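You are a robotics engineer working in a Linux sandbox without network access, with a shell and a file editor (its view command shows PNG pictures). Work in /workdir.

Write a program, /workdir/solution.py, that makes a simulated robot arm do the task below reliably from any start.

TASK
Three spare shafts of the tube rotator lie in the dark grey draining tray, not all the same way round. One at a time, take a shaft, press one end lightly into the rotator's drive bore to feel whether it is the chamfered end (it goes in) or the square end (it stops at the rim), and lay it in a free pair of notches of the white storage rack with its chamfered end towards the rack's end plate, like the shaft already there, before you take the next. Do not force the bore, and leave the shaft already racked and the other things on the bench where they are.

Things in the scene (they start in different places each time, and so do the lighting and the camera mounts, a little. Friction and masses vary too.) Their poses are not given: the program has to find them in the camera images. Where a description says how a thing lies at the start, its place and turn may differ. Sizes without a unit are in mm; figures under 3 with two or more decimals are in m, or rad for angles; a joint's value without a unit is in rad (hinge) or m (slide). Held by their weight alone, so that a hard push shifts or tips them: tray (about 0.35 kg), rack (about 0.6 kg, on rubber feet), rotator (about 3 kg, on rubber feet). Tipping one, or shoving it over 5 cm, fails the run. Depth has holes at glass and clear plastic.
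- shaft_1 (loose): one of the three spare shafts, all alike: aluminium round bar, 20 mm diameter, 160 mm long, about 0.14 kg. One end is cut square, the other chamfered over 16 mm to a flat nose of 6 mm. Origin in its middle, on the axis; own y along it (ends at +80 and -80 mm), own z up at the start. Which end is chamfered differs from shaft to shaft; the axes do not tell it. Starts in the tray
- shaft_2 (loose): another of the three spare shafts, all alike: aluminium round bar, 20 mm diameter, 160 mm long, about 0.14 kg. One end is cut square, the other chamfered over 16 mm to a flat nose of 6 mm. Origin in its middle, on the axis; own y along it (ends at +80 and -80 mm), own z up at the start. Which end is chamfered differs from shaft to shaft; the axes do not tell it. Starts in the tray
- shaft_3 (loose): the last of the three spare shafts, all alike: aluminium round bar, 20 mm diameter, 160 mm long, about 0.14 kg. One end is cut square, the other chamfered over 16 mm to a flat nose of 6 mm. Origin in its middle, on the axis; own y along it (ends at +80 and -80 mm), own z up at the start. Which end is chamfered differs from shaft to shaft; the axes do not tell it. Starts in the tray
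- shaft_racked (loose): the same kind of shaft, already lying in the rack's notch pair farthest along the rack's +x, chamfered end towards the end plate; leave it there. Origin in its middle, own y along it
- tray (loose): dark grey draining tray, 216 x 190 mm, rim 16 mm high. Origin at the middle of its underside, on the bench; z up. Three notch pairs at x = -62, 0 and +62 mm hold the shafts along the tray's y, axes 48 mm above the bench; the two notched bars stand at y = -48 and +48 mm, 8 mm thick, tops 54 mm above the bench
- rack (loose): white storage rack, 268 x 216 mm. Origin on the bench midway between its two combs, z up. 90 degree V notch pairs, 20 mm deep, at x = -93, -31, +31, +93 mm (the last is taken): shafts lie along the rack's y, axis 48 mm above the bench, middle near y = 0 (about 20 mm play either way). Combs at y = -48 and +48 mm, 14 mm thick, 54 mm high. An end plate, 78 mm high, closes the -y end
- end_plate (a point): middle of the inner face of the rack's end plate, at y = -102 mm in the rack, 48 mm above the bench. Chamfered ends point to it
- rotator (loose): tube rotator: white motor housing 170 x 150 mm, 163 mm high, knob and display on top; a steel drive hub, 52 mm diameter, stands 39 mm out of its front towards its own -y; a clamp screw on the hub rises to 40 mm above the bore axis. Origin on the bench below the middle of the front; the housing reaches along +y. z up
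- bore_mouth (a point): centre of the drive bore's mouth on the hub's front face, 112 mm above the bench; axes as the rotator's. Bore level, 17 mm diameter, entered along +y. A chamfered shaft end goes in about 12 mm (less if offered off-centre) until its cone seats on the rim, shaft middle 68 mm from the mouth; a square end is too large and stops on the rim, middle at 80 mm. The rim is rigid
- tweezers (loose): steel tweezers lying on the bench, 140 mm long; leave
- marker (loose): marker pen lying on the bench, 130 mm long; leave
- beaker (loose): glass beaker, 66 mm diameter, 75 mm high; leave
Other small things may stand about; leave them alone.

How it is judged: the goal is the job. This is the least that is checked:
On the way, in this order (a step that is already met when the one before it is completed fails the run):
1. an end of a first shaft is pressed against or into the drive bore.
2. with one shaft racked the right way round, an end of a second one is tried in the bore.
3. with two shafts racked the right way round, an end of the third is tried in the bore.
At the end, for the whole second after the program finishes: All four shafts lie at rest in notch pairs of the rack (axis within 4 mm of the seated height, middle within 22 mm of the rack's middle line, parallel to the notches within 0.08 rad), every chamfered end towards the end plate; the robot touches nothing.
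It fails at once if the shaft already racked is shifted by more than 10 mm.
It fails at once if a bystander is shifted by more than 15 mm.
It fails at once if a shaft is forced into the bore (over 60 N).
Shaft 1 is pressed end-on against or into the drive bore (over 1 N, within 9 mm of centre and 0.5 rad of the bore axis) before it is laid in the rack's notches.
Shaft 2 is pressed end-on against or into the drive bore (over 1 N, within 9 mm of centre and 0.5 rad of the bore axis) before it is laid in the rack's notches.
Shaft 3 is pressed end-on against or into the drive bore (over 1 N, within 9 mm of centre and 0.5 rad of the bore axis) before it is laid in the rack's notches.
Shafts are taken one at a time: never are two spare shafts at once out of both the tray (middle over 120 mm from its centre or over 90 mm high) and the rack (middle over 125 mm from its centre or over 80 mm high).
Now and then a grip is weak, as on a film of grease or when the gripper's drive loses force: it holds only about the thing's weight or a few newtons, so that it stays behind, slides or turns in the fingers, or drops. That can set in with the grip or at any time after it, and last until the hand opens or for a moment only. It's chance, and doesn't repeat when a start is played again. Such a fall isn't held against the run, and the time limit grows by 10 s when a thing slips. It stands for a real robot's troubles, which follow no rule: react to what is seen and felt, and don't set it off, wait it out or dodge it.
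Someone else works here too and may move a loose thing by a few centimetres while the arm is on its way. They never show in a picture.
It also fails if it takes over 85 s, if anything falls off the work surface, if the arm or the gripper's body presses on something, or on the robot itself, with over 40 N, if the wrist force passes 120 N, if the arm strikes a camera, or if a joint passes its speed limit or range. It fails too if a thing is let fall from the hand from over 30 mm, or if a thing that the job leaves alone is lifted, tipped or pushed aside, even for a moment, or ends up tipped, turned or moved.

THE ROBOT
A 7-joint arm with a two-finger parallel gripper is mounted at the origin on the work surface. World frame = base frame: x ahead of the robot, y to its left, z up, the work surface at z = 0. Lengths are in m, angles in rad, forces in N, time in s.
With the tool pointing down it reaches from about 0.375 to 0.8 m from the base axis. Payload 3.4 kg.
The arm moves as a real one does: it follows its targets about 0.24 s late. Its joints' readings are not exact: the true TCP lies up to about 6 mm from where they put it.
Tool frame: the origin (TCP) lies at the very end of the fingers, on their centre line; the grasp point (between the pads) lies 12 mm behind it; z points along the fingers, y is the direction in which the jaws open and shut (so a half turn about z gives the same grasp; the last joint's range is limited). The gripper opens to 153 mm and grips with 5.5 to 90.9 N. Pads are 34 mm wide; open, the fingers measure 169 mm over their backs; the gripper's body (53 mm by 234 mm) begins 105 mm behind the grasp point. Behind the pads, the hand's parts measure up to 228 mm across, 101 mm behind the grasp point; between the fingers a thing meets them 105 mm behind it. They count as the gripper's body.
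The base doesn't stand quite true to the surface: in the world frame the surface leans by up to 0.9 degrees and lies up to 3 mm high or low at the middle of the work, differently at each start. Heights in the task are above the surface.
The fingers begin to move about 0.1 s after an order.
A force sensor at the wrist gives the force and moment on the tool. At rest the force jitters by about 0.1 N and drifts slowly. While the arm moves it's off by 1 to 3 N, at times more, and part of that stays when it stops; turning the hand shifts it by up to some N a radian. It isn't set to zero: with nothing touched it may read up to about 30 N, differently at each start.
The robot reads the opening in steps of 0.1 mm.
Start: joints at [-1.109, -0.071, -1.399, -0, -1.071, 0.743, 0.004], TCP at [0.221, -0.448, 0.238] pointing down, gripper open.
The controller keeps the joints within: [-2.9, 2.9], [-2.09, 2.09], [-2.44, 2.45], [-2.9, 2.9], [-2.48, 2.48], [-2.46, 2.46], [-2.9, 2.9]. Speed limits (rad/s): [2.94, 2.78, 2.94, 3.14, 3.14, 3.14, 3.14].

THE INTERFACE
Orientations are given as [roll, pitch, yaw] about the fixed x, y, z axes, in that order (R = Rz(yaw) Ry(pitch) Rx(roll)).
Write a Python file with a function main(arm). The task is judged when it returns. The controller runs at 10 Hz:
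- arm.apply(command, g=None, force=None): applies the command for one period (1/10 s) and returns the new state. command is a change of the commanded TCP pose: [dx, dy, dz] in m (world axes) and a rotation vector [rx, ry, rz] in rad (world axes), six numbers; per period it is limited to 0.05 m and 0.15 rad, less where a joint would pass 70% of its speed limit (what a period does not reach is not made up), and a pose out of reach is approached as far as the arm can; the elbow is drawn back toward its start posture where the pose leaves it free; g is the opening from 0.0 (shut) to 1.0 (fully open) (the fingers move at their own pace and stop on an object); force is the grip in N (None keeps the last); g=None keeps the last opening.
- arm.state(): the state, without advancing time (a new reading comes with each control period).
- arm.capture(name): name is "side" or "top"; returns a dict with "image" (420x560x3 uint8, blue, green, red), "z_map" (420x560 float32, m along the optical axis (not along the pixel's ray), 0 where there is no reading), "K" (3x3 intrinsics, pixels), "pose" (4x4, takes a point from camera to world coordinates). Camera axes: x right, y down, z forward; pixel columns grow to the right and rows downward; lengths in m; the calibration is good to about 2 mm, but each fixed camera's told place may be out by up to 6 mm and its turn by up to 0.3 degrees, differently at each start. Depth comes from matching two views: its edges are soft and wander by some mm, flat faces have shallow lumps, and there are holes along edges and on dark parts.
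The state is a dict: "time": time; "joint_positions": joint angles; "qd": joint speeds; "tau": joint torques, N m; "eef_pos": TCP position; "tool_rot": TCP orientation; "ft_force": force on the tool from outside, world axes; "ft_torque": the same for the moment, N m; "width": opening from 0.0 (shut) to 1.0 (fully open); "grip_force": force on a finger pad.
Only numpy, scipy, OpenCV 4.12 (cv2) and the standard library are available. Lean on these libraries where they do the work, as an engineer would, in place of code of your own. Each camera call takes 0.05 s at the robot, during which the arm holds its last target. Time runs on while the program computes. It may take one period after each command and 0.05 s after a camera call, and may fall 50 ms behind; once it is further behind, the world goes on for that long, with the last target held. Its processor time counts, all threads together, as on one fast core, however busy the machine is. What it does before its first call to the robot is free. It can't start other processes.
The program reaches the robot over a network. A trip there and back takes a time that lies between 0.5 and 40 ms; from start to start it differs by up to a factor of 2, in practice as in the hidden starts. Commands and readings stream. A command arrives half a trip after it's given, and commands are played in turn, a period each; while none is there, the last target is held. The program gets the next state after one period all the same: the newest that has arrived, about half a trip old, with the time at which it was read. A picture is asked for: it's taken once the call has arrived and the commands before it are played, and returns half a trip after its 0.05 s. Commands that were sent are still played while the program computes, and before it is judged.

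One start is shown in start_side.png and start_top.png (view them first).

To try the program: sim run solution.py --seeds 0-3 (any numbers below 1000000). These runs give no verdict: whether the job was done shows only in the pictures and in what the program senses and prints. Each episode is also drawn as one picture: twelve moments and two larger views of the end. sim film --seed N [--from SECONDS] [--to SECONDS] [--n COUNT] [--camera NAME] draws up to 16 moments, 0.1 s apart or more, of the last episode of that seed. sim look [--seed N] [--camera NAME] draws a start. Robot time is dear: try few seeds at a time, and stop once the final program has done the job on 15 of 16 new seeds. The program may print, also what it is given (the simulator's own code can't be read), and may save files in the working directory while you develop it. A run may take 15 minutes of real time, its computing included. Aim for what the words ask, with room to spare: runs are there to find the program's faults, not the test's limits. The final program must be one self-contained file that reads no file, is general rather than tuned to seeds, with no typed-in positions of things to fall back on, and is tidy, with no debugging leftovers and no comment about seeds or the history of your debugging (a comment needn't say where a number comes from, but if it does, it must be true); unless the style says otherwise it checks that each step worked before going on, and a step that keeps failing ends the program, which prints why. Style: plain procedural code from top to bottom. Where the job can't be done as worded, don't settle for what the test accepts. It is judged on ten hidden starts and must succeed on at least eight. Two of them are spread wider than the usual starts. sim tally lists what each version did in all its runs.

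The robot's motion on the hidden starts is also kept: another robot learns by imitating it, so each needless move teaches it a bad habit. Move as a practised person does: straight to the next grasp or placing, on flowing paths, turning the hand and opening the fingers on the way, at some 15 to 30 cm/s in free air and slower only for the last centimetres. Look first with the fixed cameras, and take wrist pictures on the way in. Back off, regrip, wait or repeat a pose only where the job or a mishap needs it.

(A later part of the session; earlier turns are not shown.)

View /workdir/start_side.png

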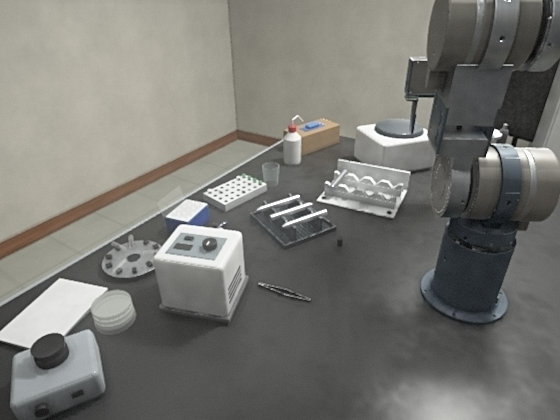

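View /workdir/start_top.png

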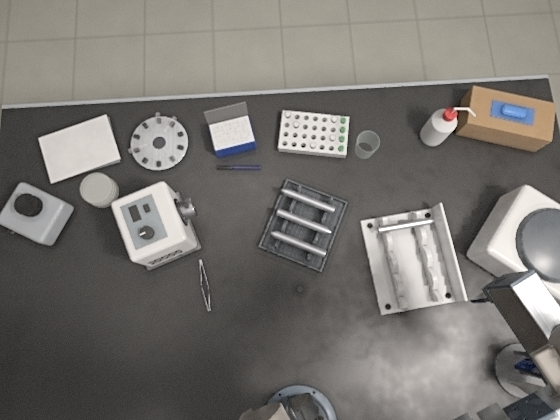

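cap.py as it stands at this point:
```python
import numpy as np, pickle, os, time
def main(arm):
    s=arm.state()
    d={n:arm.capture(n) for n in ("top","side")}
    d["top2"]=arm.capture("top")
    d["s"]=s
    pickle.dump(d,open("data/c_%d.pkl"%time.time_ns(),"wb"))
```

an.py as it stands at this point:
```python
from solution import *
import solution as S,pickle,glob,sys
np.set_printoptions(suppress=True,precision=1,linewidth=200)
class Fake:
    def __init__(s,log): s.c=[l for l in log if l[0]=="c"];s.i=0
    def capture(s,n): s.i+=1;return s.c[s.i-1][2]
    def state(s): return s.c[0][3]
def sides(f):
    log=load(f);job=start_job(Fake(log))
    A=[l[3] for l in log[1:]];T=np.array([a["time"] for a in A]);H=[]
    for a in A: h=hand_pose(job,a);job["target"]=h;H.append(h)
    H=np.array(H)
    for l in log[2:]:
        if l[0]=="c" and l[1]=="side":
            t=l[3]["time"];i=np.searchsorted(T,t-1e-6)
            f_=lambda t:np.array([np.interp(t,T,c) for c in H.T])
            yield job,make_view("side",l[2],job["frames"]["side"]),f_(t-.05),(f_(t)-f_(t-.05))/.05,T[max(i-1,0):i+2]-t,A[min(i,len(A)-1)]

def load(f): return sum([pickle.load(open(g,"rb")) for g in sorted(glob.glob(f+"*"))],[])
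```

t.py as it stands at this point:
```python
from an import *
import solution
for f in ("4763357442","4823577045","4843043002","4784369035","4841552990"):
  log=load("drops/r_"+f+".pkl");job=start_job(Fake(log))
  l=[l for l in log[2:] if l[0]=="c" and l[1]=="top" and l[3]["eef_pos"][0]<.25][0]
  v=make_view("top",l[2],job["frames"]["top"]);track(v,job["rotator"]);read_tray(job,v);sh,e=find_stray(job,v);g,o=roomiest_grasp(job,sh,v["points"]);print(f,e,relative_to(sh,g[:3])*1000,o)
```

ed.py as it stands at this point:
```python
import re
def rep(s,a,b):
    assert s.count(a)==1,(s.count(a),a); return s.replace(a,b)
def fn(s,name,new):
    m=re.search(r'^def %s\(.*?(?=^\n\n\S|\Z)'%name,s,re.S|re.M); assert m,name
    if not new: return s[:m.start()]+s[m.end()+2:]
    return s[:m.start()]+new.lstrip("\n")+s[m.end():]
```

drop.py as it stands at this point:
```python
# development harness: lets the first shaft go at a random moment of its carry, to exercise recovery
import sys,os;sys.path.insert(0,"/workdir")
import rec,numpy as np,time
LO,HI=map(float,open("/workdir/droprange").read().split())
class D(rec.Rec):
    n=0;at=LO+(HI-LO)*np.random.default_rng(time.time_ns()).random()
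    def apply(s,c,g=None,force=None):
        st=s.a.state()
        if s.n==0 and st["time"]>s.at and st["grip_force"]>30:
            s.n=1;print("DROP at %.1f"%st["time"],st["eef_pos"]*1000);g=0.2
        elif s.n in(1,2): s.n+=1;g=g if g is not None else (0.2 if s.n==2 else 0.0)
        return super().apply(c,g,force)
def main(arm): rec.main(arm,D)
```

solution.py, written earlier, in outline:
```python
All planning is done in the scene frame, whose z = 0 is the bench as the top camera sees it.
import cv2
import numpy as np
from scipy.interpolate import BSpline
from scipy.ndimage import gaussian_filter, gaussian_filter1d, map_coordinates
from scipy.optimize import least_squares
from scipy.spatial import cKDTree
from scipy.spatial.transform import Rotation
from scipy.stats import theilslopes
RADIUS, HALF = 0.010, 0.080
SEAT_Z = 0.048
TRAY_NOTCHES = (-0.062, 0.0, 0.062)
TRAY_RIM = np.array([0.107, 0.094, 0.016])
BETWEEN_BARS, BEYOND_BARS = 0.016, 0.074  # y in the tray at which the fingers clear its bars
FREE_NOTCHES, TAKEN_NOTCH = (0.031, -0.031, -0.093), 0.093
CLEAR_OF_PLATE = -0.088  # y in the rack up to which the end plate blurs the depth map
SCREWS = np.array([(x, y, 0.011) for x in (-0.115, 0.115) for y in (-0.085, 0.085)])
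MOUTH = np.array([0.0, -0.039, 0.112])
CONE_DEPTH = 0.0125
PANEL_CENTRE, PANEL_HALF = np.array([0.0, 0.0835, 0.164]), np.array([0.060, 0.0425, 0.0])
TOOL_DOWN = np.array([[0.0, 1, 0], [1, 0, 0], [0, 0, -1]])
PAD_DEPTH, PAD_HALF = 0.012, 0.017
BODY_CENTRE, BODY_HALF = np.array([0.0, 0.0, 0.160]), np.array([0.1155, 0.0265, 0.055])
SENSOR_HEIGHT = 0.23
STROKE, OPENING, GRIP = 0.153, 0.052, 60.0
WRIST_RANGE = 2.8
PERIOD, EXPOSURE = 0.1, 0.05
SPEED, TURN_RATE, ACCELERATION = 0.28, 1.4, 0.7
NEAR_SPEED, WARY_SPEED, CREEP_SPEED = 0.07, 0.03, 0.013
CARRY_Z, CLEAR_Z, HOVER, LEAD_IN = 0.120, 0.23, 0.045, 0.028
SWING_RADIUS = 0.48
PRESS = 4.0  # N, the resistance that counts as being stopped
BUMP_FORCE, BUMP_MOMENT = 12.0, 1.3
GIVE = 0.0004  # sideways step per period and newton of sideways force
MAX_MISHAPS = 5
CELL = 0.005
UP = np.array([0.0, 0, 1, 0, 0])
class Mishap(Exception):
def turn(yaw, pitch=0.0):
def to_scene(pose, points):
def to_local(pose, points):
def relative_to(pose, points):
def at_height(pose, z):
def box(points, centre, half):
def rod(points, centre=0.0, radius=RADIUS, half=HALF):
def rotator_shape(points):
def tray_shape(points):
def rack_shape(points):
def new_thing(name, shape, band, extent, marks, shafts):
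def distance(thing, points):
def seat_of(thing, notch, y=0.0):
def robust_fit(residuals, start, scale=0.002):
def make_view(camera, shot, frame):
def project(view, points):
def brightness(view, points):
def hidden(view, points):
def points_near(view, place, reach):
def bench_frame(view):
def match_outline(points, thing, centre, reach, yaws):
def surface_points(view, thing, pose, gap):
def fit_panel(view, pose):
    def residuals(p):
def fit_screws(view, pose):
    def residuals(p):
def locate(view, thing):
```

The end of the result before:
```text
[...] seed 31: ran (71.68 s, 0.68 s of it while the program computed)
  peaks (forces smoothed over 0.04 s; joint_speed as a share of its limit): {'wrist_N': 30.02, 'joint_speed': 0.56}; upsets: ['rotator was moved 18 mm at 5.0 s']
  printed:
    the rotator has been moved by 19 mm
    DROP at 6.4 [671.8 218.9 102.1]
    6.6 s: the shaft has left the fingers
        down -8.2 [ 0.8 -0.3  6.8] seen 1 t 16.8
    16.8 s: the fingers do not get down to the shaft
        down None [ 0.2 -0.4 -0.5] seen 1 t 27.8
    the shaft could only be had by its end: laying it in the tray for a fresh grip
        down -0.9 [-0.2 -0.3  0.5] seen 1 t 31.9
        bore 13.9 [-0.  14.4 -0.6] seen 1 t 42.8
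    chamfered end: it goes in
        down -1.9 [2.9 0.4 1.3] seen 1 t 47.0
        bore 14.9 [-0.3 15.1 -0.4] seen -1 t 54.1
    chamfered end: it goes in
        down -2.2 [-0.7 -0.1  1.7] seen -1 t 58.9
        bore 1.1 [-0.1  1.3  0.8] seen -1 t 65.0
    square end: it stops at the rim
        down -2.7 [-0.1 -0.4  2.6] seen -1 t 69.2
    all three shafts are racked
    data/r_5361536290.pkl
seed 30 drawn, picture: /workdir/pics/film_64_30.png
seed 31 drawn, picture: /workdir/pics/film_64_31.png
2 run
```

```bash
cd /workdir; rm -rf data/r_* drops old; sim run solution.py --seeds 100-107 | tee f1.txt; sim run solution.py --seeds 108-115 | tee f2.txt
```

```text
seed 100: ran (38.63 s, 0.27 s of it while the program computed)
  peaks (forces smoothed over 0.04 s; joint_speed as a share of its limit): {'wrist_N': 20.84, 'joint_speed': 0.55}
  printed:
    chamfered end: it goes in
    square end: it stops at the rim
    26.1 s: the grip has gone weak
    chamfered end: it goes in
    all three shafts are racked
seed 101: ran (35.68 s, 0.26 s of it while the program computed)
  peaks (forces smoothed over 0.04 s; joint_speed as a share of its limit): {'wrist_N': 12.26, 'joint_speed': 0.58}
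  printed:
    square end: it stops at the rim
    chamfered end: it goes in
    chamfered end: it goes in
    all three shafts are racked
seed 102: ran (36.37 s, 0.25 s of it while the program computed)
  peaks (forces smoothed over 0.04 s; joint_speed as a share of its limit): {'wrist_N': 17.77, 'joint_speed': 0.57}; upsets: ['rotator was moved 26 mm at 4.7 s']
  printed:
    the rotator has been moved by 26 mm
    chamfered end: it goes in
    chamfered end: it goes in
    square end: it stops at the rim
    all three shafts are racked
seed 103: ran (35.56 s, 0.26 s of it while the program computed)
  peaks (forces smoothed over 0.04 s; joint_speed as a share of its limit): {'wrist_N': 30.87, 'joint_speed': 0.54}; upsets: ['rotator was moved 18 mm at 4.6 s']
  printed:
    the rotator has been moved by 18 mm
    chamfered end: it goes in
    chamfered end: it goes in
    square end: it stops at the rim
    all three shafts are racked
seed 104: ran (42.71 s, 0.35 s of it while the program computed)
  peaks (forces smoothed over 0.04 s; joint_speed as a share of its limit): {'wrist_N': 20.62, 'joint_speed': 0.58}
  printed:
    0.1 s: a shaft is missing from the tray
    chamfered end: it goes in
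    17.2 s: the grip has gone weak
    chamfered end: it goes in
    square end: it stops at the rim
    all three shafts are racked
seed 105: ran (35.18 s, 0.27 s of it while the program computed)
  peaks (forces smoothed over 0.04 s; joint_speed as a share of its limit): {'wrist_N': 29.0, 'joint_speed': 0.56}; upsets: ['rotator was moved 29 mm at 2.9 s']
  printed:
    the rotator has been moved by 29 mm
    square end: it stops at the rim
    chamfered end: it goes in
    chamfered end: it goes in
    all three shafts are racked
seed 106: ran (36.03 s, 0.27 s of it while the program computed)
  peaks (forces smoothed over 0.04 s; joint_speed as a share of its limit): {'wrist_N': 21.1, 'joint_speed': 0.54}
  printed:
    3.8 s: the grip has gone weak
    square end: it stops at the rim
    chamfered end: it goes in
    chamfered end: it goes in
    all three shafts are racked
seed 107: ran (38.37 s, 0.28 s of it while the program computed)
  peaks (forces smoothed over 0.04 s; joint_speed as a share of its limit): {'wrist_N': 29.79, 'joint_speed': 0.59}
  printed:
    chamfered end: it goes in
    square end: it stops at the rim
    chamfered end: it goes in
    all three shafts are racked
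seed 100 drawn, picture: /workdir/pics/film_72_100.png
seed 101 drawn, picture: /workdir/pics/film_72_101.png
seed 102 drawn, picture: /workdir/pics/film_72_102.png
seed 103 drawn, picture: /workdir/pics/film_72_103.png
seed 104 drawn, picture: /workdir/pics/film_72_104.png
seed 105 drawn, picture: /workdir/pics/film_72_105.png
seed 106 drawn, picture: /workdir/pics/film_72_106.png
seed 107 drawn, picture: /workdir/pics/film_72_107.png
8 run
seed 108: ran (37.01 s, 0.27 s of it while the program computed)
  peaks (forces smoothed over 0.04 s; joint_speed as a share of its limit): {'wrist_N': 16.41, 'joint_speed': 0.59}; upsets: ['rotator was moved 27 mm at 5.0 s']
  printed:
    the rotator has been moved by 27 mm
    chamfered end: it goes in
    chamfered end: it goes in
    square end: it stops at the rim
    all three shafts are racked
seed 109: ran (34.69 s, 0.28 s of it while the program computed)
  peaks (forces smoothed over 0.04 s; joint_speed as a share of its limit): {'wrist_N': 13.08, 'joint_speed': 0.57}
  printed:
    square end: it stops at the rim
    chamfered end: it goes in
    chamfered end: it goes in
    all three shafts are racked
seed 110: ran (35.89 s, 0.28 s of it while the program computed)
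  peaks (forces smoothed over 0.04 s; joint_speed as a share of its limit): {'wrist_N': 14.03, 'joint_speed': 0.57}
  printed:
    chamfered end: it goes in
    square end: it stops at the rim
    chamfered end: it goes in
    all three shafts are racked
seed 111: ran (36.23 s, 0.26 s of it while the program computed)
  peaks (forces smoothed over 0.04 s; joint_speed as a share of its limit): {'wrist_N': 19.64, 'joint_speed': 0.57}
  printed:
    chamfered end: it goes in
    chamfered end: it goes in
    square end: it stops at the rim
    all three shafts are racked
seed 112: ran (38.13 s, 0.26 s of it while the program computed)
  peaks (forces smoothed over 0.04 s; joint_speed as a share of its limit): {'wrist_N': 25.8, 'joint_speed': 0.61}
  printed:
    4.0 s: the grip has gone weak
    square end: it stops at the rim
    chamfered end: it goes in
    chamfered end: it goes in
    all three shafts are racked
seed 113: ran (35.61 s, 0.25 s of it while the program computed)
  peaks (forces smoothed over 0.04 s; joint_speed as a share of its limit): {'wrist_N': 26.5, 'joint_speed': 0.51}
  printed:
    3.9 s: the grip has gone weak
    chamfered end: it goes in
    chamfered end: it goes in
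    square end: it stops at the rim
    all three shafts are racked
seed 114: ran (35.57 s, 0.28 s of it while the program computed)
  peaks (forces smoothed over 0.04 s; joint_speed as a share of its limit): {'wrist_N': 14.61, 'joint_speed': 0.52}
  printed:
    square end: it stops at the rim
    12.9 s: the grip has gone weak
    chamfered end: it goes in
    chamfered end: it goes in
    all three shafts are racked
seed 115: ran (38.23 s, 0.27 s of it while the program computed)
  peaks (forces smoothed over 0.04 s; joint_speed as a share of its limit): {'wrist_N': 12.35, 'joint_speed': 0.6}
  printed:
    chamfered end: it goes in
    square end: it stops at the rim
    26.4 s: the grip has gone weak
    chamfered end: it goes in
    all three shafts are racked
seed 108 drawn, picture: /workdir/pics/film_80_108.png
seed 109 drawn, picture: /workdir/pics/film_80_109.png
seed 110 drawn, picture: /workdir/pics/film_80_110.png
seed 111 drawn, picture: /workdir/pics/film_80_111.png
seed 112 drawn, picture: /workdir/pics/film_80_112.png
seed 113 drawn, picture: /workdir/pics/film_80_113.png
seed 114 drawn, picture: /workdir/pics/film_80_114.png
seed 115 drawn, picture: /workdir/pics/film_80_115.png
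8 run
```

```bash
cd /workdir; python3 - <<'E'
import cv2,numpy as np,glob
ims=[]
for s in range(100,116):
    im=cv2.imread(glob.glob(f"pics/film_*_{s}.png")[0]);t=im[675:,:600];d=im[675:,600:]
    a=cv2.resize(t[150:360,350:520],None,fx=2,fy=2,interpolation=cv2.INTER_CUBIC);b=cv2.resize(d[140:270,300:470],None,fx=2,fy=2,interpolation=cv2.INTER_CUBIC)
    b=np.clip(b*(200/np.percentile(b,95)),0,255).astype(np.uint8);o=np.vstack([a,b]);cv2.putText(o,str(s),(5,22),0,.8,(0,255,0),2);ims.append(o)
ims+=[ims[0]*0]*2
cv2.imwrite("m.png",np.vstack([np.hstack(ims[i:i+6]) for i in(0,6,12)]))
E
sim run cap.py --seeds 104 >/dev/null; cat > t.py <<'E'
from an import *
d=pickle.load(open(glob.glob("data/c_*")[0],"rb"))
for k in("top","top2"):
  j=start_job(Fake([("c","top",d[k],d["s"]),("c","side",d["side"],d["s"])]));print(j["tray"]["pose"]*1000,j["tray"]["shafts"],j["tapers"])
  v=make_view("top",d[k],j["frames"]["top"]);th=j["tray"]
  for n in TRAY_NOTCHES:
    seat=seat_of(th,n);p=points_near(v,seat,.13);p=p[(p[:,2]>.035)&(p[:,2]<.1)];p=p[th["shape"](to_local(th["pose"],p))>.004];s=fit_shaft(p,seat);print(n,None if s is None else (s-seat)*1000)
z=v["depth"];r,c,_=project(v,seat_of(th,0)[:3]);r,c=int(r),int(c)
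h=cv2.applyColorMap(np.clip((z[r,c]+.07-z)*3000,0,255).astype(np.uint8),cv2.COLORMAP_TURBO);h[z==0]=0
cv2.imwrite("m1.png",cv2.resize(np.hstack([x[r-55:r+55,c-55:c+55] for x in(d[k]["image"],h)]),None,fx=5,fy=5,interpolation=0))
E
python3 t.py
```

View /workdir/m.png

View /workdir/m1.png

```text
[ 504.4  -44.5 -402. ] {-0.062: np.float64(0.009981255303627699), 0.062: np.float64(-0.003993283250689306)} {-0.062: 1, 0.062: -1}
-0.062 [  2.6   6.5  -1.3 -21.4 -18.8]
0.0 [ -8.   -6.9  -1.5 123.5 -13.3]
0.062 [-0.8 -0.7 -2.7 23.6 17.5]
[ 504.3  -41.8 -403.6] {-0.062: np.float64(0.007959261337907203), 0.0: np.float64(-0.008436950201052076), 0.062: np.float64(-0.006078636383748682)} {-0.062: 1, 0.0: 1, 0.062: -1}
-0.062 [ 2.   4.5 -1.3 17.8 -4. ]
0.0 [ -7.2  -7.3  -2.2 101.1 -25.8]
0.062 [-0.6 -2.  -3.4 29.5 25.4]
```

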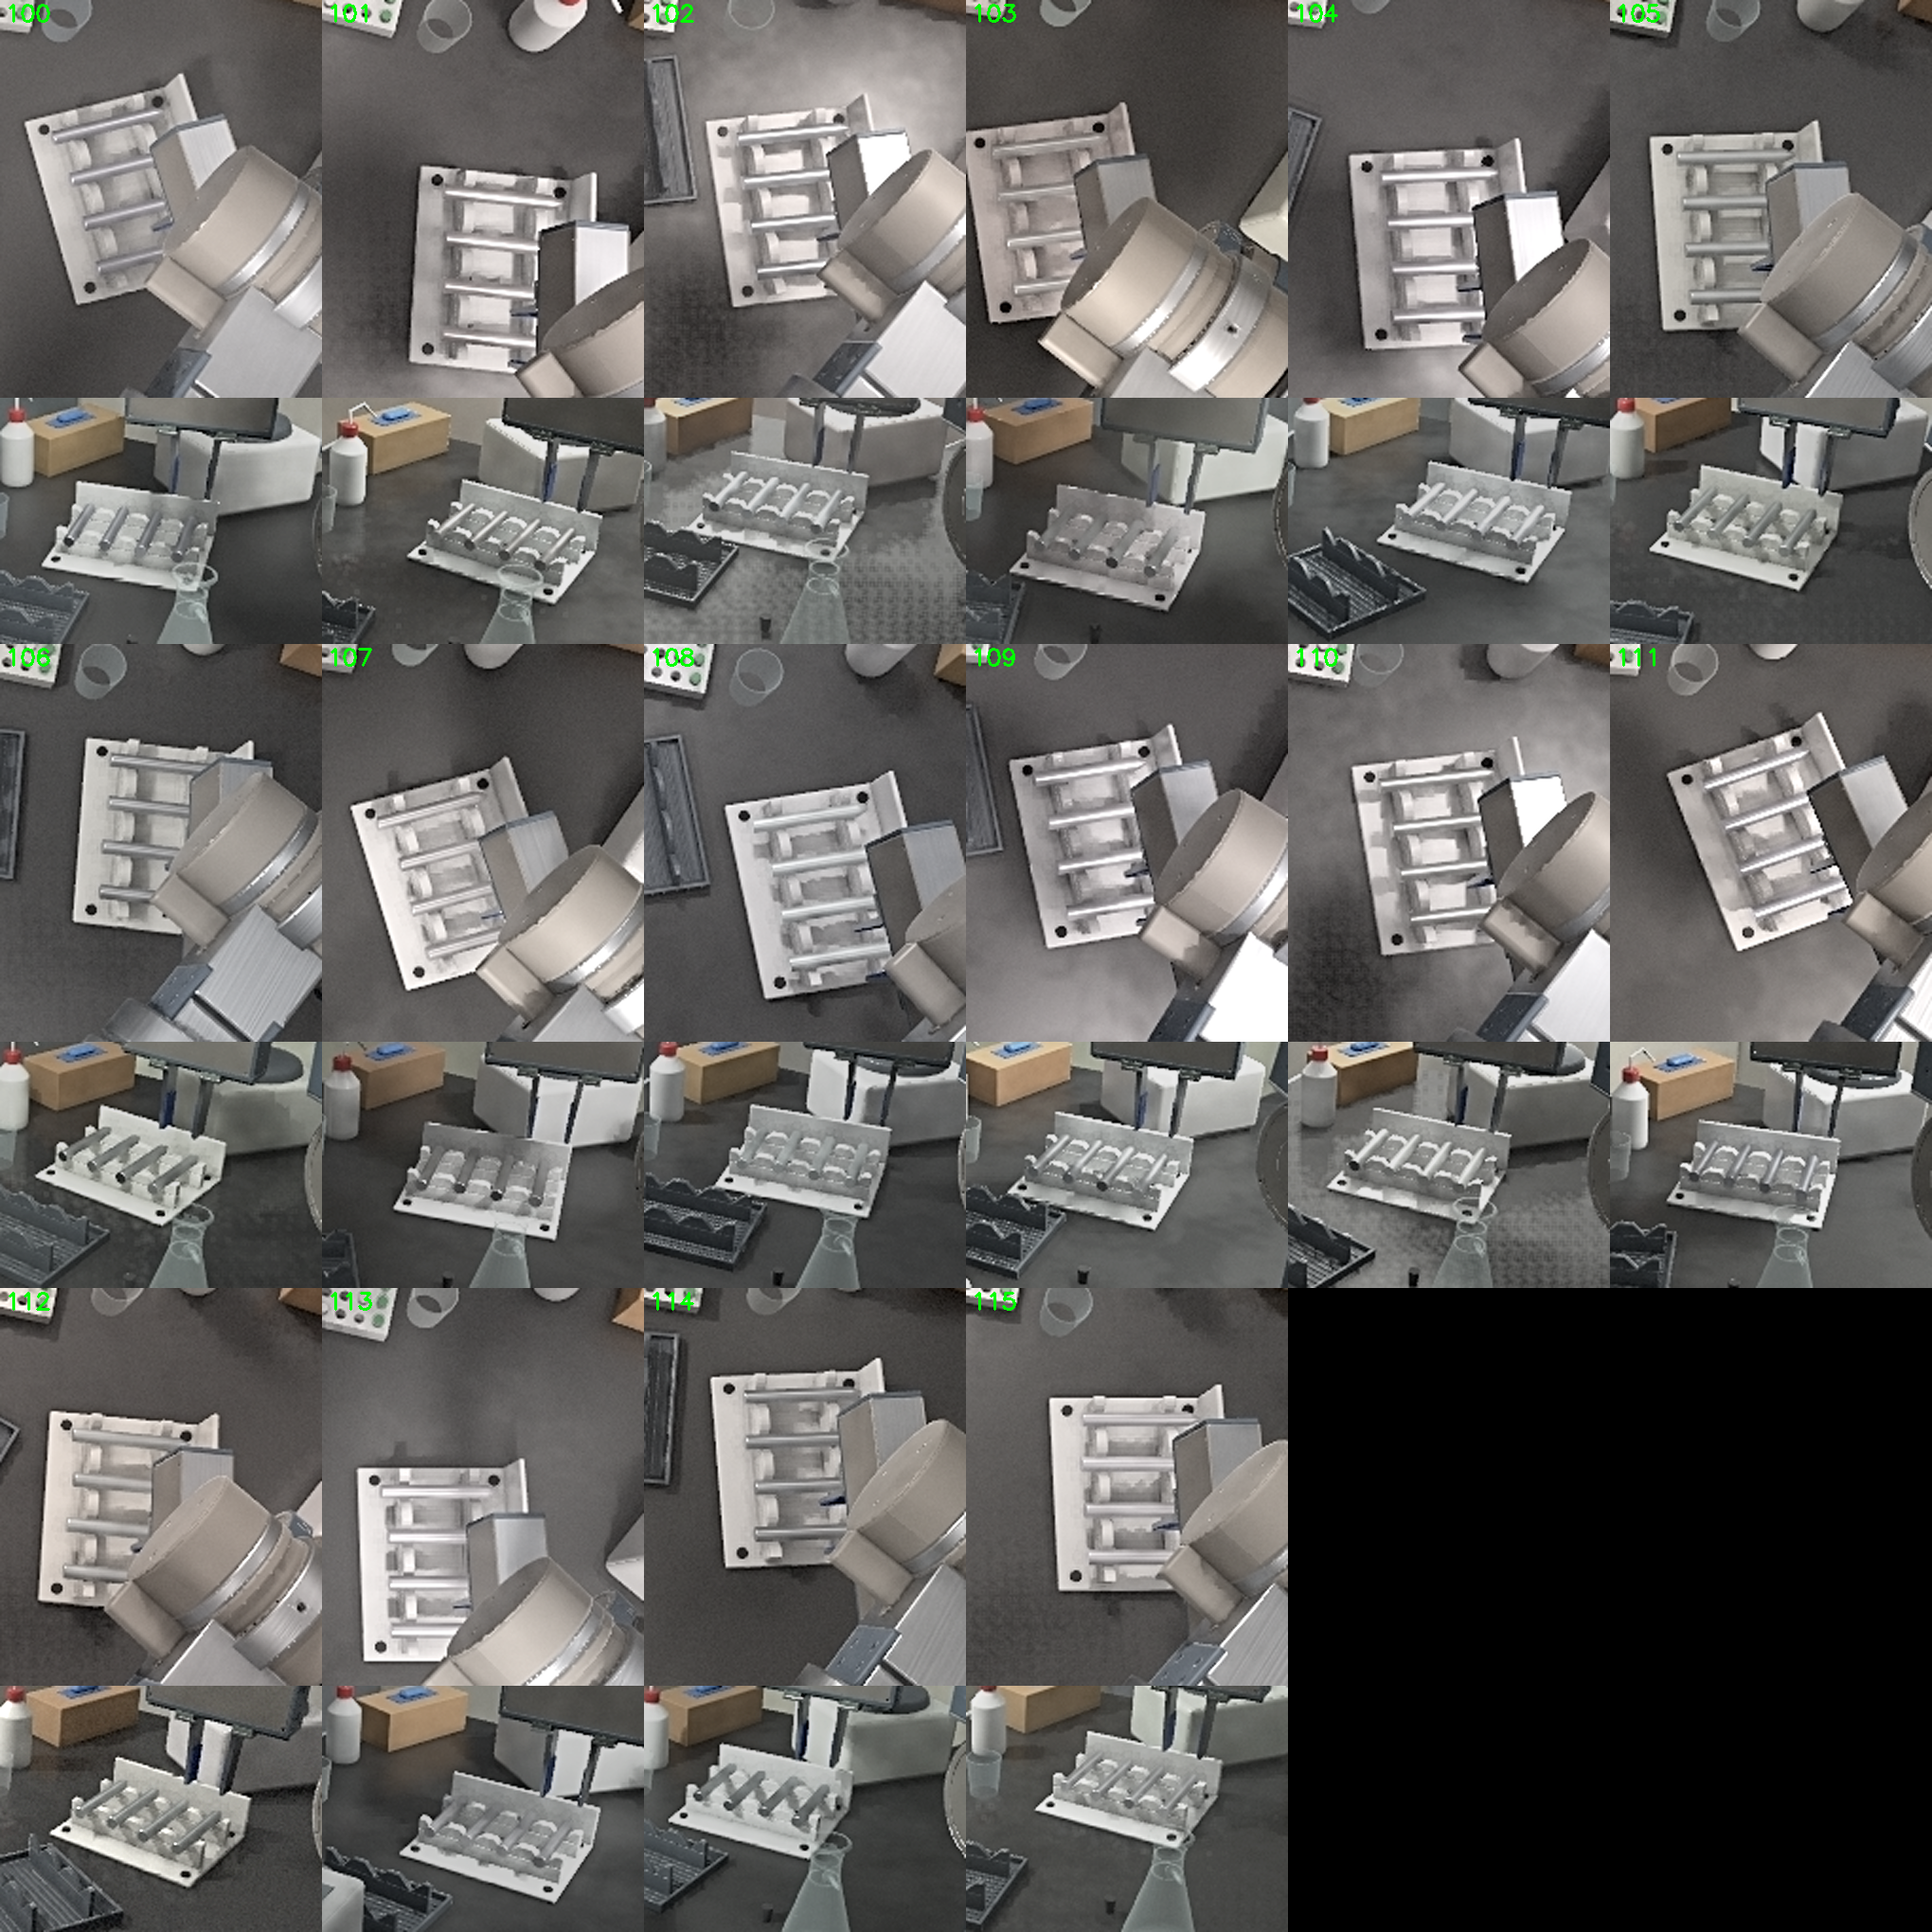

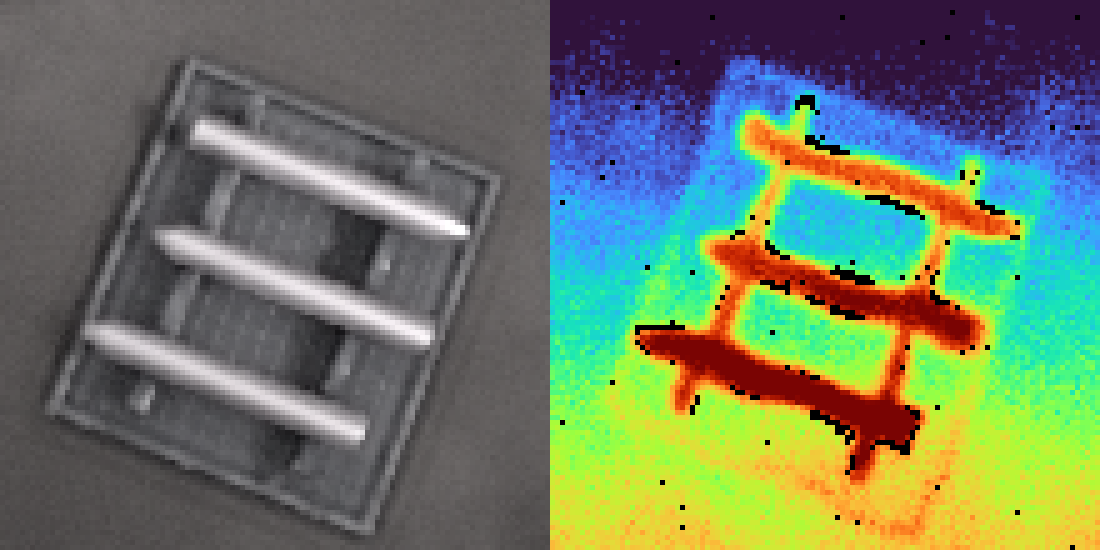

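```bash
cd /workdir; mv data/c_* data/s16.pkl; python3 - <<'E'
from ed import *
s=open('solution.py').read()
s=fn(s,"fit_shaft",'''
def middle_along(points, shaft):
    """The y of the middle of the shaft that the points show on this axis; None if they show none."""
    local = relative_to(shaft, points)
    along = local[(np.abs(rod(local, half=np.inf)) < 0.005) & (np.abs(local[:, 1]) < HALF + 0.04)
                  & (local[:, 2] > 0.002), 1]
    if len(along) < 40:
        return None
    first, last = np.percentile(along, [2, 98])
    covered = np.histogram(along, 12, (first, last))[0] > 0
    return (first + last) / 2 if last - first > 0.12 and covered.sum() >= 10 else None


def fit_shaft(points, guess):
    """The pose of a shaft near a guess; None unless the points show most of its length."""
    near = points[rod(relative_to(guess, points), half=HALF + 0.02) < 0.010]
    pose = robust_fit(lambda p: rod(relative_to(p, near), half=np.inf), guess)
    pose[:3] += turn(*pose[3:])[:, 1] * relative_to(pose, guess[:3])[1]
    y = middle_along(points, pose)
    return None if y is None else pose + np.r_[turn(*pose[3:])[:, 1] * y, 0, 0]
''')
s=fn(s,"lying_in",'''
def lying_in(view, thing, notch, least_y=-np.inf):
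    """The y of the shaft seated in a notch pair, judged by points beyond least_y; None if there is none."""
    pose = thing["pose"] + thing["bias"][view["camera"]]
    points = to_local(pose, points_near(view, to_scene(pose, (notch, 0, 0)), 0.13))
    points = points[(thing["shape"](points) > 0.002) & (points[:, 1] > least_y)]
    return middle_along(points, np.array([notch, 0, SEAT_Z, 0, 0]))
''')
open('solution.py','w').write(s)
E
cat > t.py <<'E'
from an import *
import solution
f=lambda x:"--" if x is None else "%.0f"%(x*1000)
for s in range(17):
    d=pickle.load(open(f"data/s{s}.pkl","rb"))
    j=start_job(Fake([("c",n,d[n],d["s"]) for n in("top","side")]))
    top=make_view("top",d["top2"],j["frames"]["top"]);side=make_view("side",d["side"],j["frames"]["side"])
    print(s,list(j["tapers"].values()),np.array(list(j["tray"]["shafts"].values()))*1000,*[" ".join([f(lying_in(v,j["tray"],x)) for x in TRAY_NOTCHES]+["|"]+[f(lying_in(v,j["rack"],x,CLEAR_OF_PLATE)) for x in (.093,)+FREE_NOTCHES]+["||"]) for v in (top,side)])
E
python3 t.py; echo 4.4 10.5 > droprange; sim run drop.py --seeds 50-53
```

```text
0 [1, 1, -1] [10.8 -0.2 -2.3] 6 1 -1 | 7 -- -- -- || 15 -4 10 | -- -- -- -- ||
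1 [1, 1, -1] [-10.5   2.8  -3.6] -17 -4 -0 | 10 -- -- -- || -6 -4 7 | 12 -- -- -- ||
2 [1, 1, -1] [5.6 7.2 3.5] 1 1 1 | 7 -- -- -- || -2 6 -- | 14 -- -- -- ||
3 [1, 1, -1] [ 0.6  2.  13.9] -2 -0 15 | 12 -- -- -- || 5 -- 24 | 8 -- -- -- ||
4 [1, 1, -1] [ 5.   9.9 10.9] 2 4 13 | 7 -- -- -- || 4 7 16 | -- -- -- -- ||
5 [-1, 1, 1] [15.3  0.5 -6.5] 17 -0 -12 | 4 -- -- -- || 26 -2 -2 | -- -- -- -- ||
6 [1, -1, 1] [-9.5  8.5 -3.8] -15 13 -7 | 9 -- -- -- || -5 20 1 | 5 -- -- -- ||
7 [1, -1, 1] [ 0.5 11.9 -7.9] -5 14 -10 | 10 -- -- -- || 4 22 -- | 9 -- -- -- ||
8 [1, -1, 1] [-6.   6.3 -7.3] -9 12 -9 | 5 -- -- -- || -11 -- -5 | -2 -- -- -- ||
9 [-1, 1, 1] [8.9 4.7 7. ] 13 -3 2 | 11 -- -- -- || 24 8 8 | 18 -- -- -- ||
10 [-1, 1, 1] [9.1 8.  9.6] 12 2 4 | 3 -- -- -- || 20 5 5 | -- -- -- -- ||
11 [1, 1, -1] [-5.4  1.  -6.1] -11 -3 -3 | 10 -- -- -- || -9 -- 6 | -- -- -- -- ||
12 [1, 1, -1] [-7.2 11.2 12.5] -10 8 16 | 13 -- -- -- || -8 -- 24 | 9 -- -- -- ||
13 [-1, 1, 1] [ 3.6 -7.3 11.1] 7 -12 7 | 2 -- -- -- || 6 -9 11 | -- -- -- -- ||
14 [1, -1, 1] [4.4 3.3 8.9] 4 6 9 | 2 -- -- -- || -2 13 10 | -10 -- -- -- ||
15 [-1, 1, 1] [12.1 -8.9  9.9] 17 -8 6 | 5 -- -- -- || 25 -9 18 | -4 -- -- -- ||
16 [1, 1, -1] [10.5 -5.2 -4.1] 7 -7 2 | 3 -- -- -- || 8 -7 3 | 3 -- -- -- ||
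seed 50: ran (37.79 s, 0.41 s of it while the program computed)
  peaks (forces smoothed over 0.04 s; joint_speed as a share of its limit): {'wrist_N': 22.08, 'joint_speed': 0.55}
  printed:
        bore -1.0 [ 0.3 -0.9  0.7] seen -1 t 6.3
    square end: it stops at the rim
    DROP at 9.5 [ 428.3 -288.7   36.7]
        down None [ 0.3 -0.5 -0.6] seen -1 t 9.8
    10.0 s: the shaft may not be seated in the rack
        bore 10.6 [-0.2 11.   0.1] seen 1 t 19.6
    chamfered end: it goes in
        down 0.7 [ 1.2  0.4 -1.7] seen 1 t 24.2
        bore 9.8 [-0.6 10.1  0.2] seen -1 t 30.8
    chamfered end: it goes in
        down 0.7 [-0.5 -0.5 -1.1] seen -1 t 35.3
    all three shafts are racked
    data/r_5631027081.pkl
seed 51: ran (50.68 s, 0.47 s of it while the program computed)
  peaks (forces smoothed over 0.04 s; joint_speed as a share of its limit): {'wrist_N': 21.72, 'joint_speed': 0.56}
  printed:
        bore 14.9 [-0.9 15.2  0.4] seen 1 t 7.5
    chamfered end: it goes in
    DROP at 8.4 [440.  -12.3 101.4]
    8.6 s: the shaft has left the fingers
        down None [ 0.2 -0.4 -1.2] seen 1 t 16.9
        bore 0.9 [0.  1.  0.6] seen -1 t 20.2
    square end: it stops at the rim
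        down -9.4 [ 0.6 -0.3  8. ] seen -1 t 23.3
    23.6 s: the shaft may not be seated in the rack
        bore 16.5 [ 0.1 16.8  0.6] seen 1 t 33.9
    chamfered end: it goes in
        down -1.0 [1.2 0.3 0.2] seen 1 t 38.6
        bore -0.9 [-0.1 -0.8  0.5] seen 1 t 44.5
    square end: it stops at the rim
        down -0.7 [0.6 0.3 0.2] seen 1 t 48.2
    all three shafts are racked
    data/r_5654683329.pkl
seed 52: ran (67.49 s, 0.61 s of it while the program computed)
  peaks (forces smoothed over 0.04 s; joint_speed as a share of its limit): {'wrist_N': 35.74, 'joint_speed': 0.56}
  printed:
        bore 9.7 [0.3 9.8 0.2] seen 1 t 7.5
    chamfered end: it goes in
    DROP at 9.0 [508.9   9.4 110.9]
    9.2 s: the shaft has left the fingers
        down -22.8 [ 0.6 -0.3 22. ] seen 1 t 16.9
    16.9 s: the fingers do not get down to the shaft
        down None [ 0.2 -0.3 -1.4] seen 1 t 25.6
    the shaft could only be had by its end: laying it in the tray for a fresh grip
        down -9.3 [-0.5  0.1  7.5] seen 1 t 28.6
        bore -3.2 [ 0.  -3.1  0.7] seen -1 t 38.4
    square end: it stops at the rim
        down -1.8 [-2.8 -0.9  1.3] seen -1 t 42.8
        bore 10.1 [-0.3 10.4  0.3] seen 1 t 49.9
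    chamfered end: it goes in
        down -0.6 [ 0.8  0.4 -0.5] seen 1 t 54.3
        bore -2.1 [ 0.  -2.   0.7] seen 1 t 60.6
    square end: it stops at the rim
        down -0.6 [0.6 0.5 0.1] seen 1 t 65.0
    all three shafts are racked
    data/r_5654038503.pkl
seed 53: ran (60.03 s, 0.57 s of it while the program computed)
  peaks (forces smoothed over 0.04 s; joint_speed as a share of its limit): {'wrist_N': 36.95, 'joint_speed': 0.54}
  printed:
        bore 8.0 [-0.8  8.1 -2.2] seen 1 t 7.2
    chamfered end: it goes in
    DROP at 7.4 [523.5 152.1  97.1]
    7.6 s: the shaft has left the fingers
        down -6.4 [ 0.1 -0.   6.2] seen 1 t 17.2
    17.2 s: the fingers do not get down to the shaft
        down None [ 0.  -0.1 -0.6] seen 1 t 27.4
        bore 11.3 [-1.4 11.5 -0. ] seen 1 t 31.9
    chamfered end: it goes in
        down -0.6 [8.4 0.7 0.2] seen 1 t 37.0
        bore 6.2 [-1.5  6.5 -0.6] seen -1 t 43.4
    chamfered end: it goes in
        down 0.8 [ 1.3 -1.1 -1.2] seen -1 t 47.7
        bore -3.1 [-0.8 -3.  -0.2] seen -1 t 53.7
    square end: it stops at the rim
        down -0.4 [ 0.7 -0.7 -0. ] seen -1 t 57.6
    all three shafts are racked
    data/r_5646200246.pkl
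seed 50 drawn, picture: /workdir/pics/film_85_50.png
seed 51 drawn, picture: /workdir/pics/film_85_51.png
seed 52 drawn, picture: /workdir/pics/film_85_52.png
seed 53 drawn, picture: /workdir/pics/film_85_53.png
4 run
```

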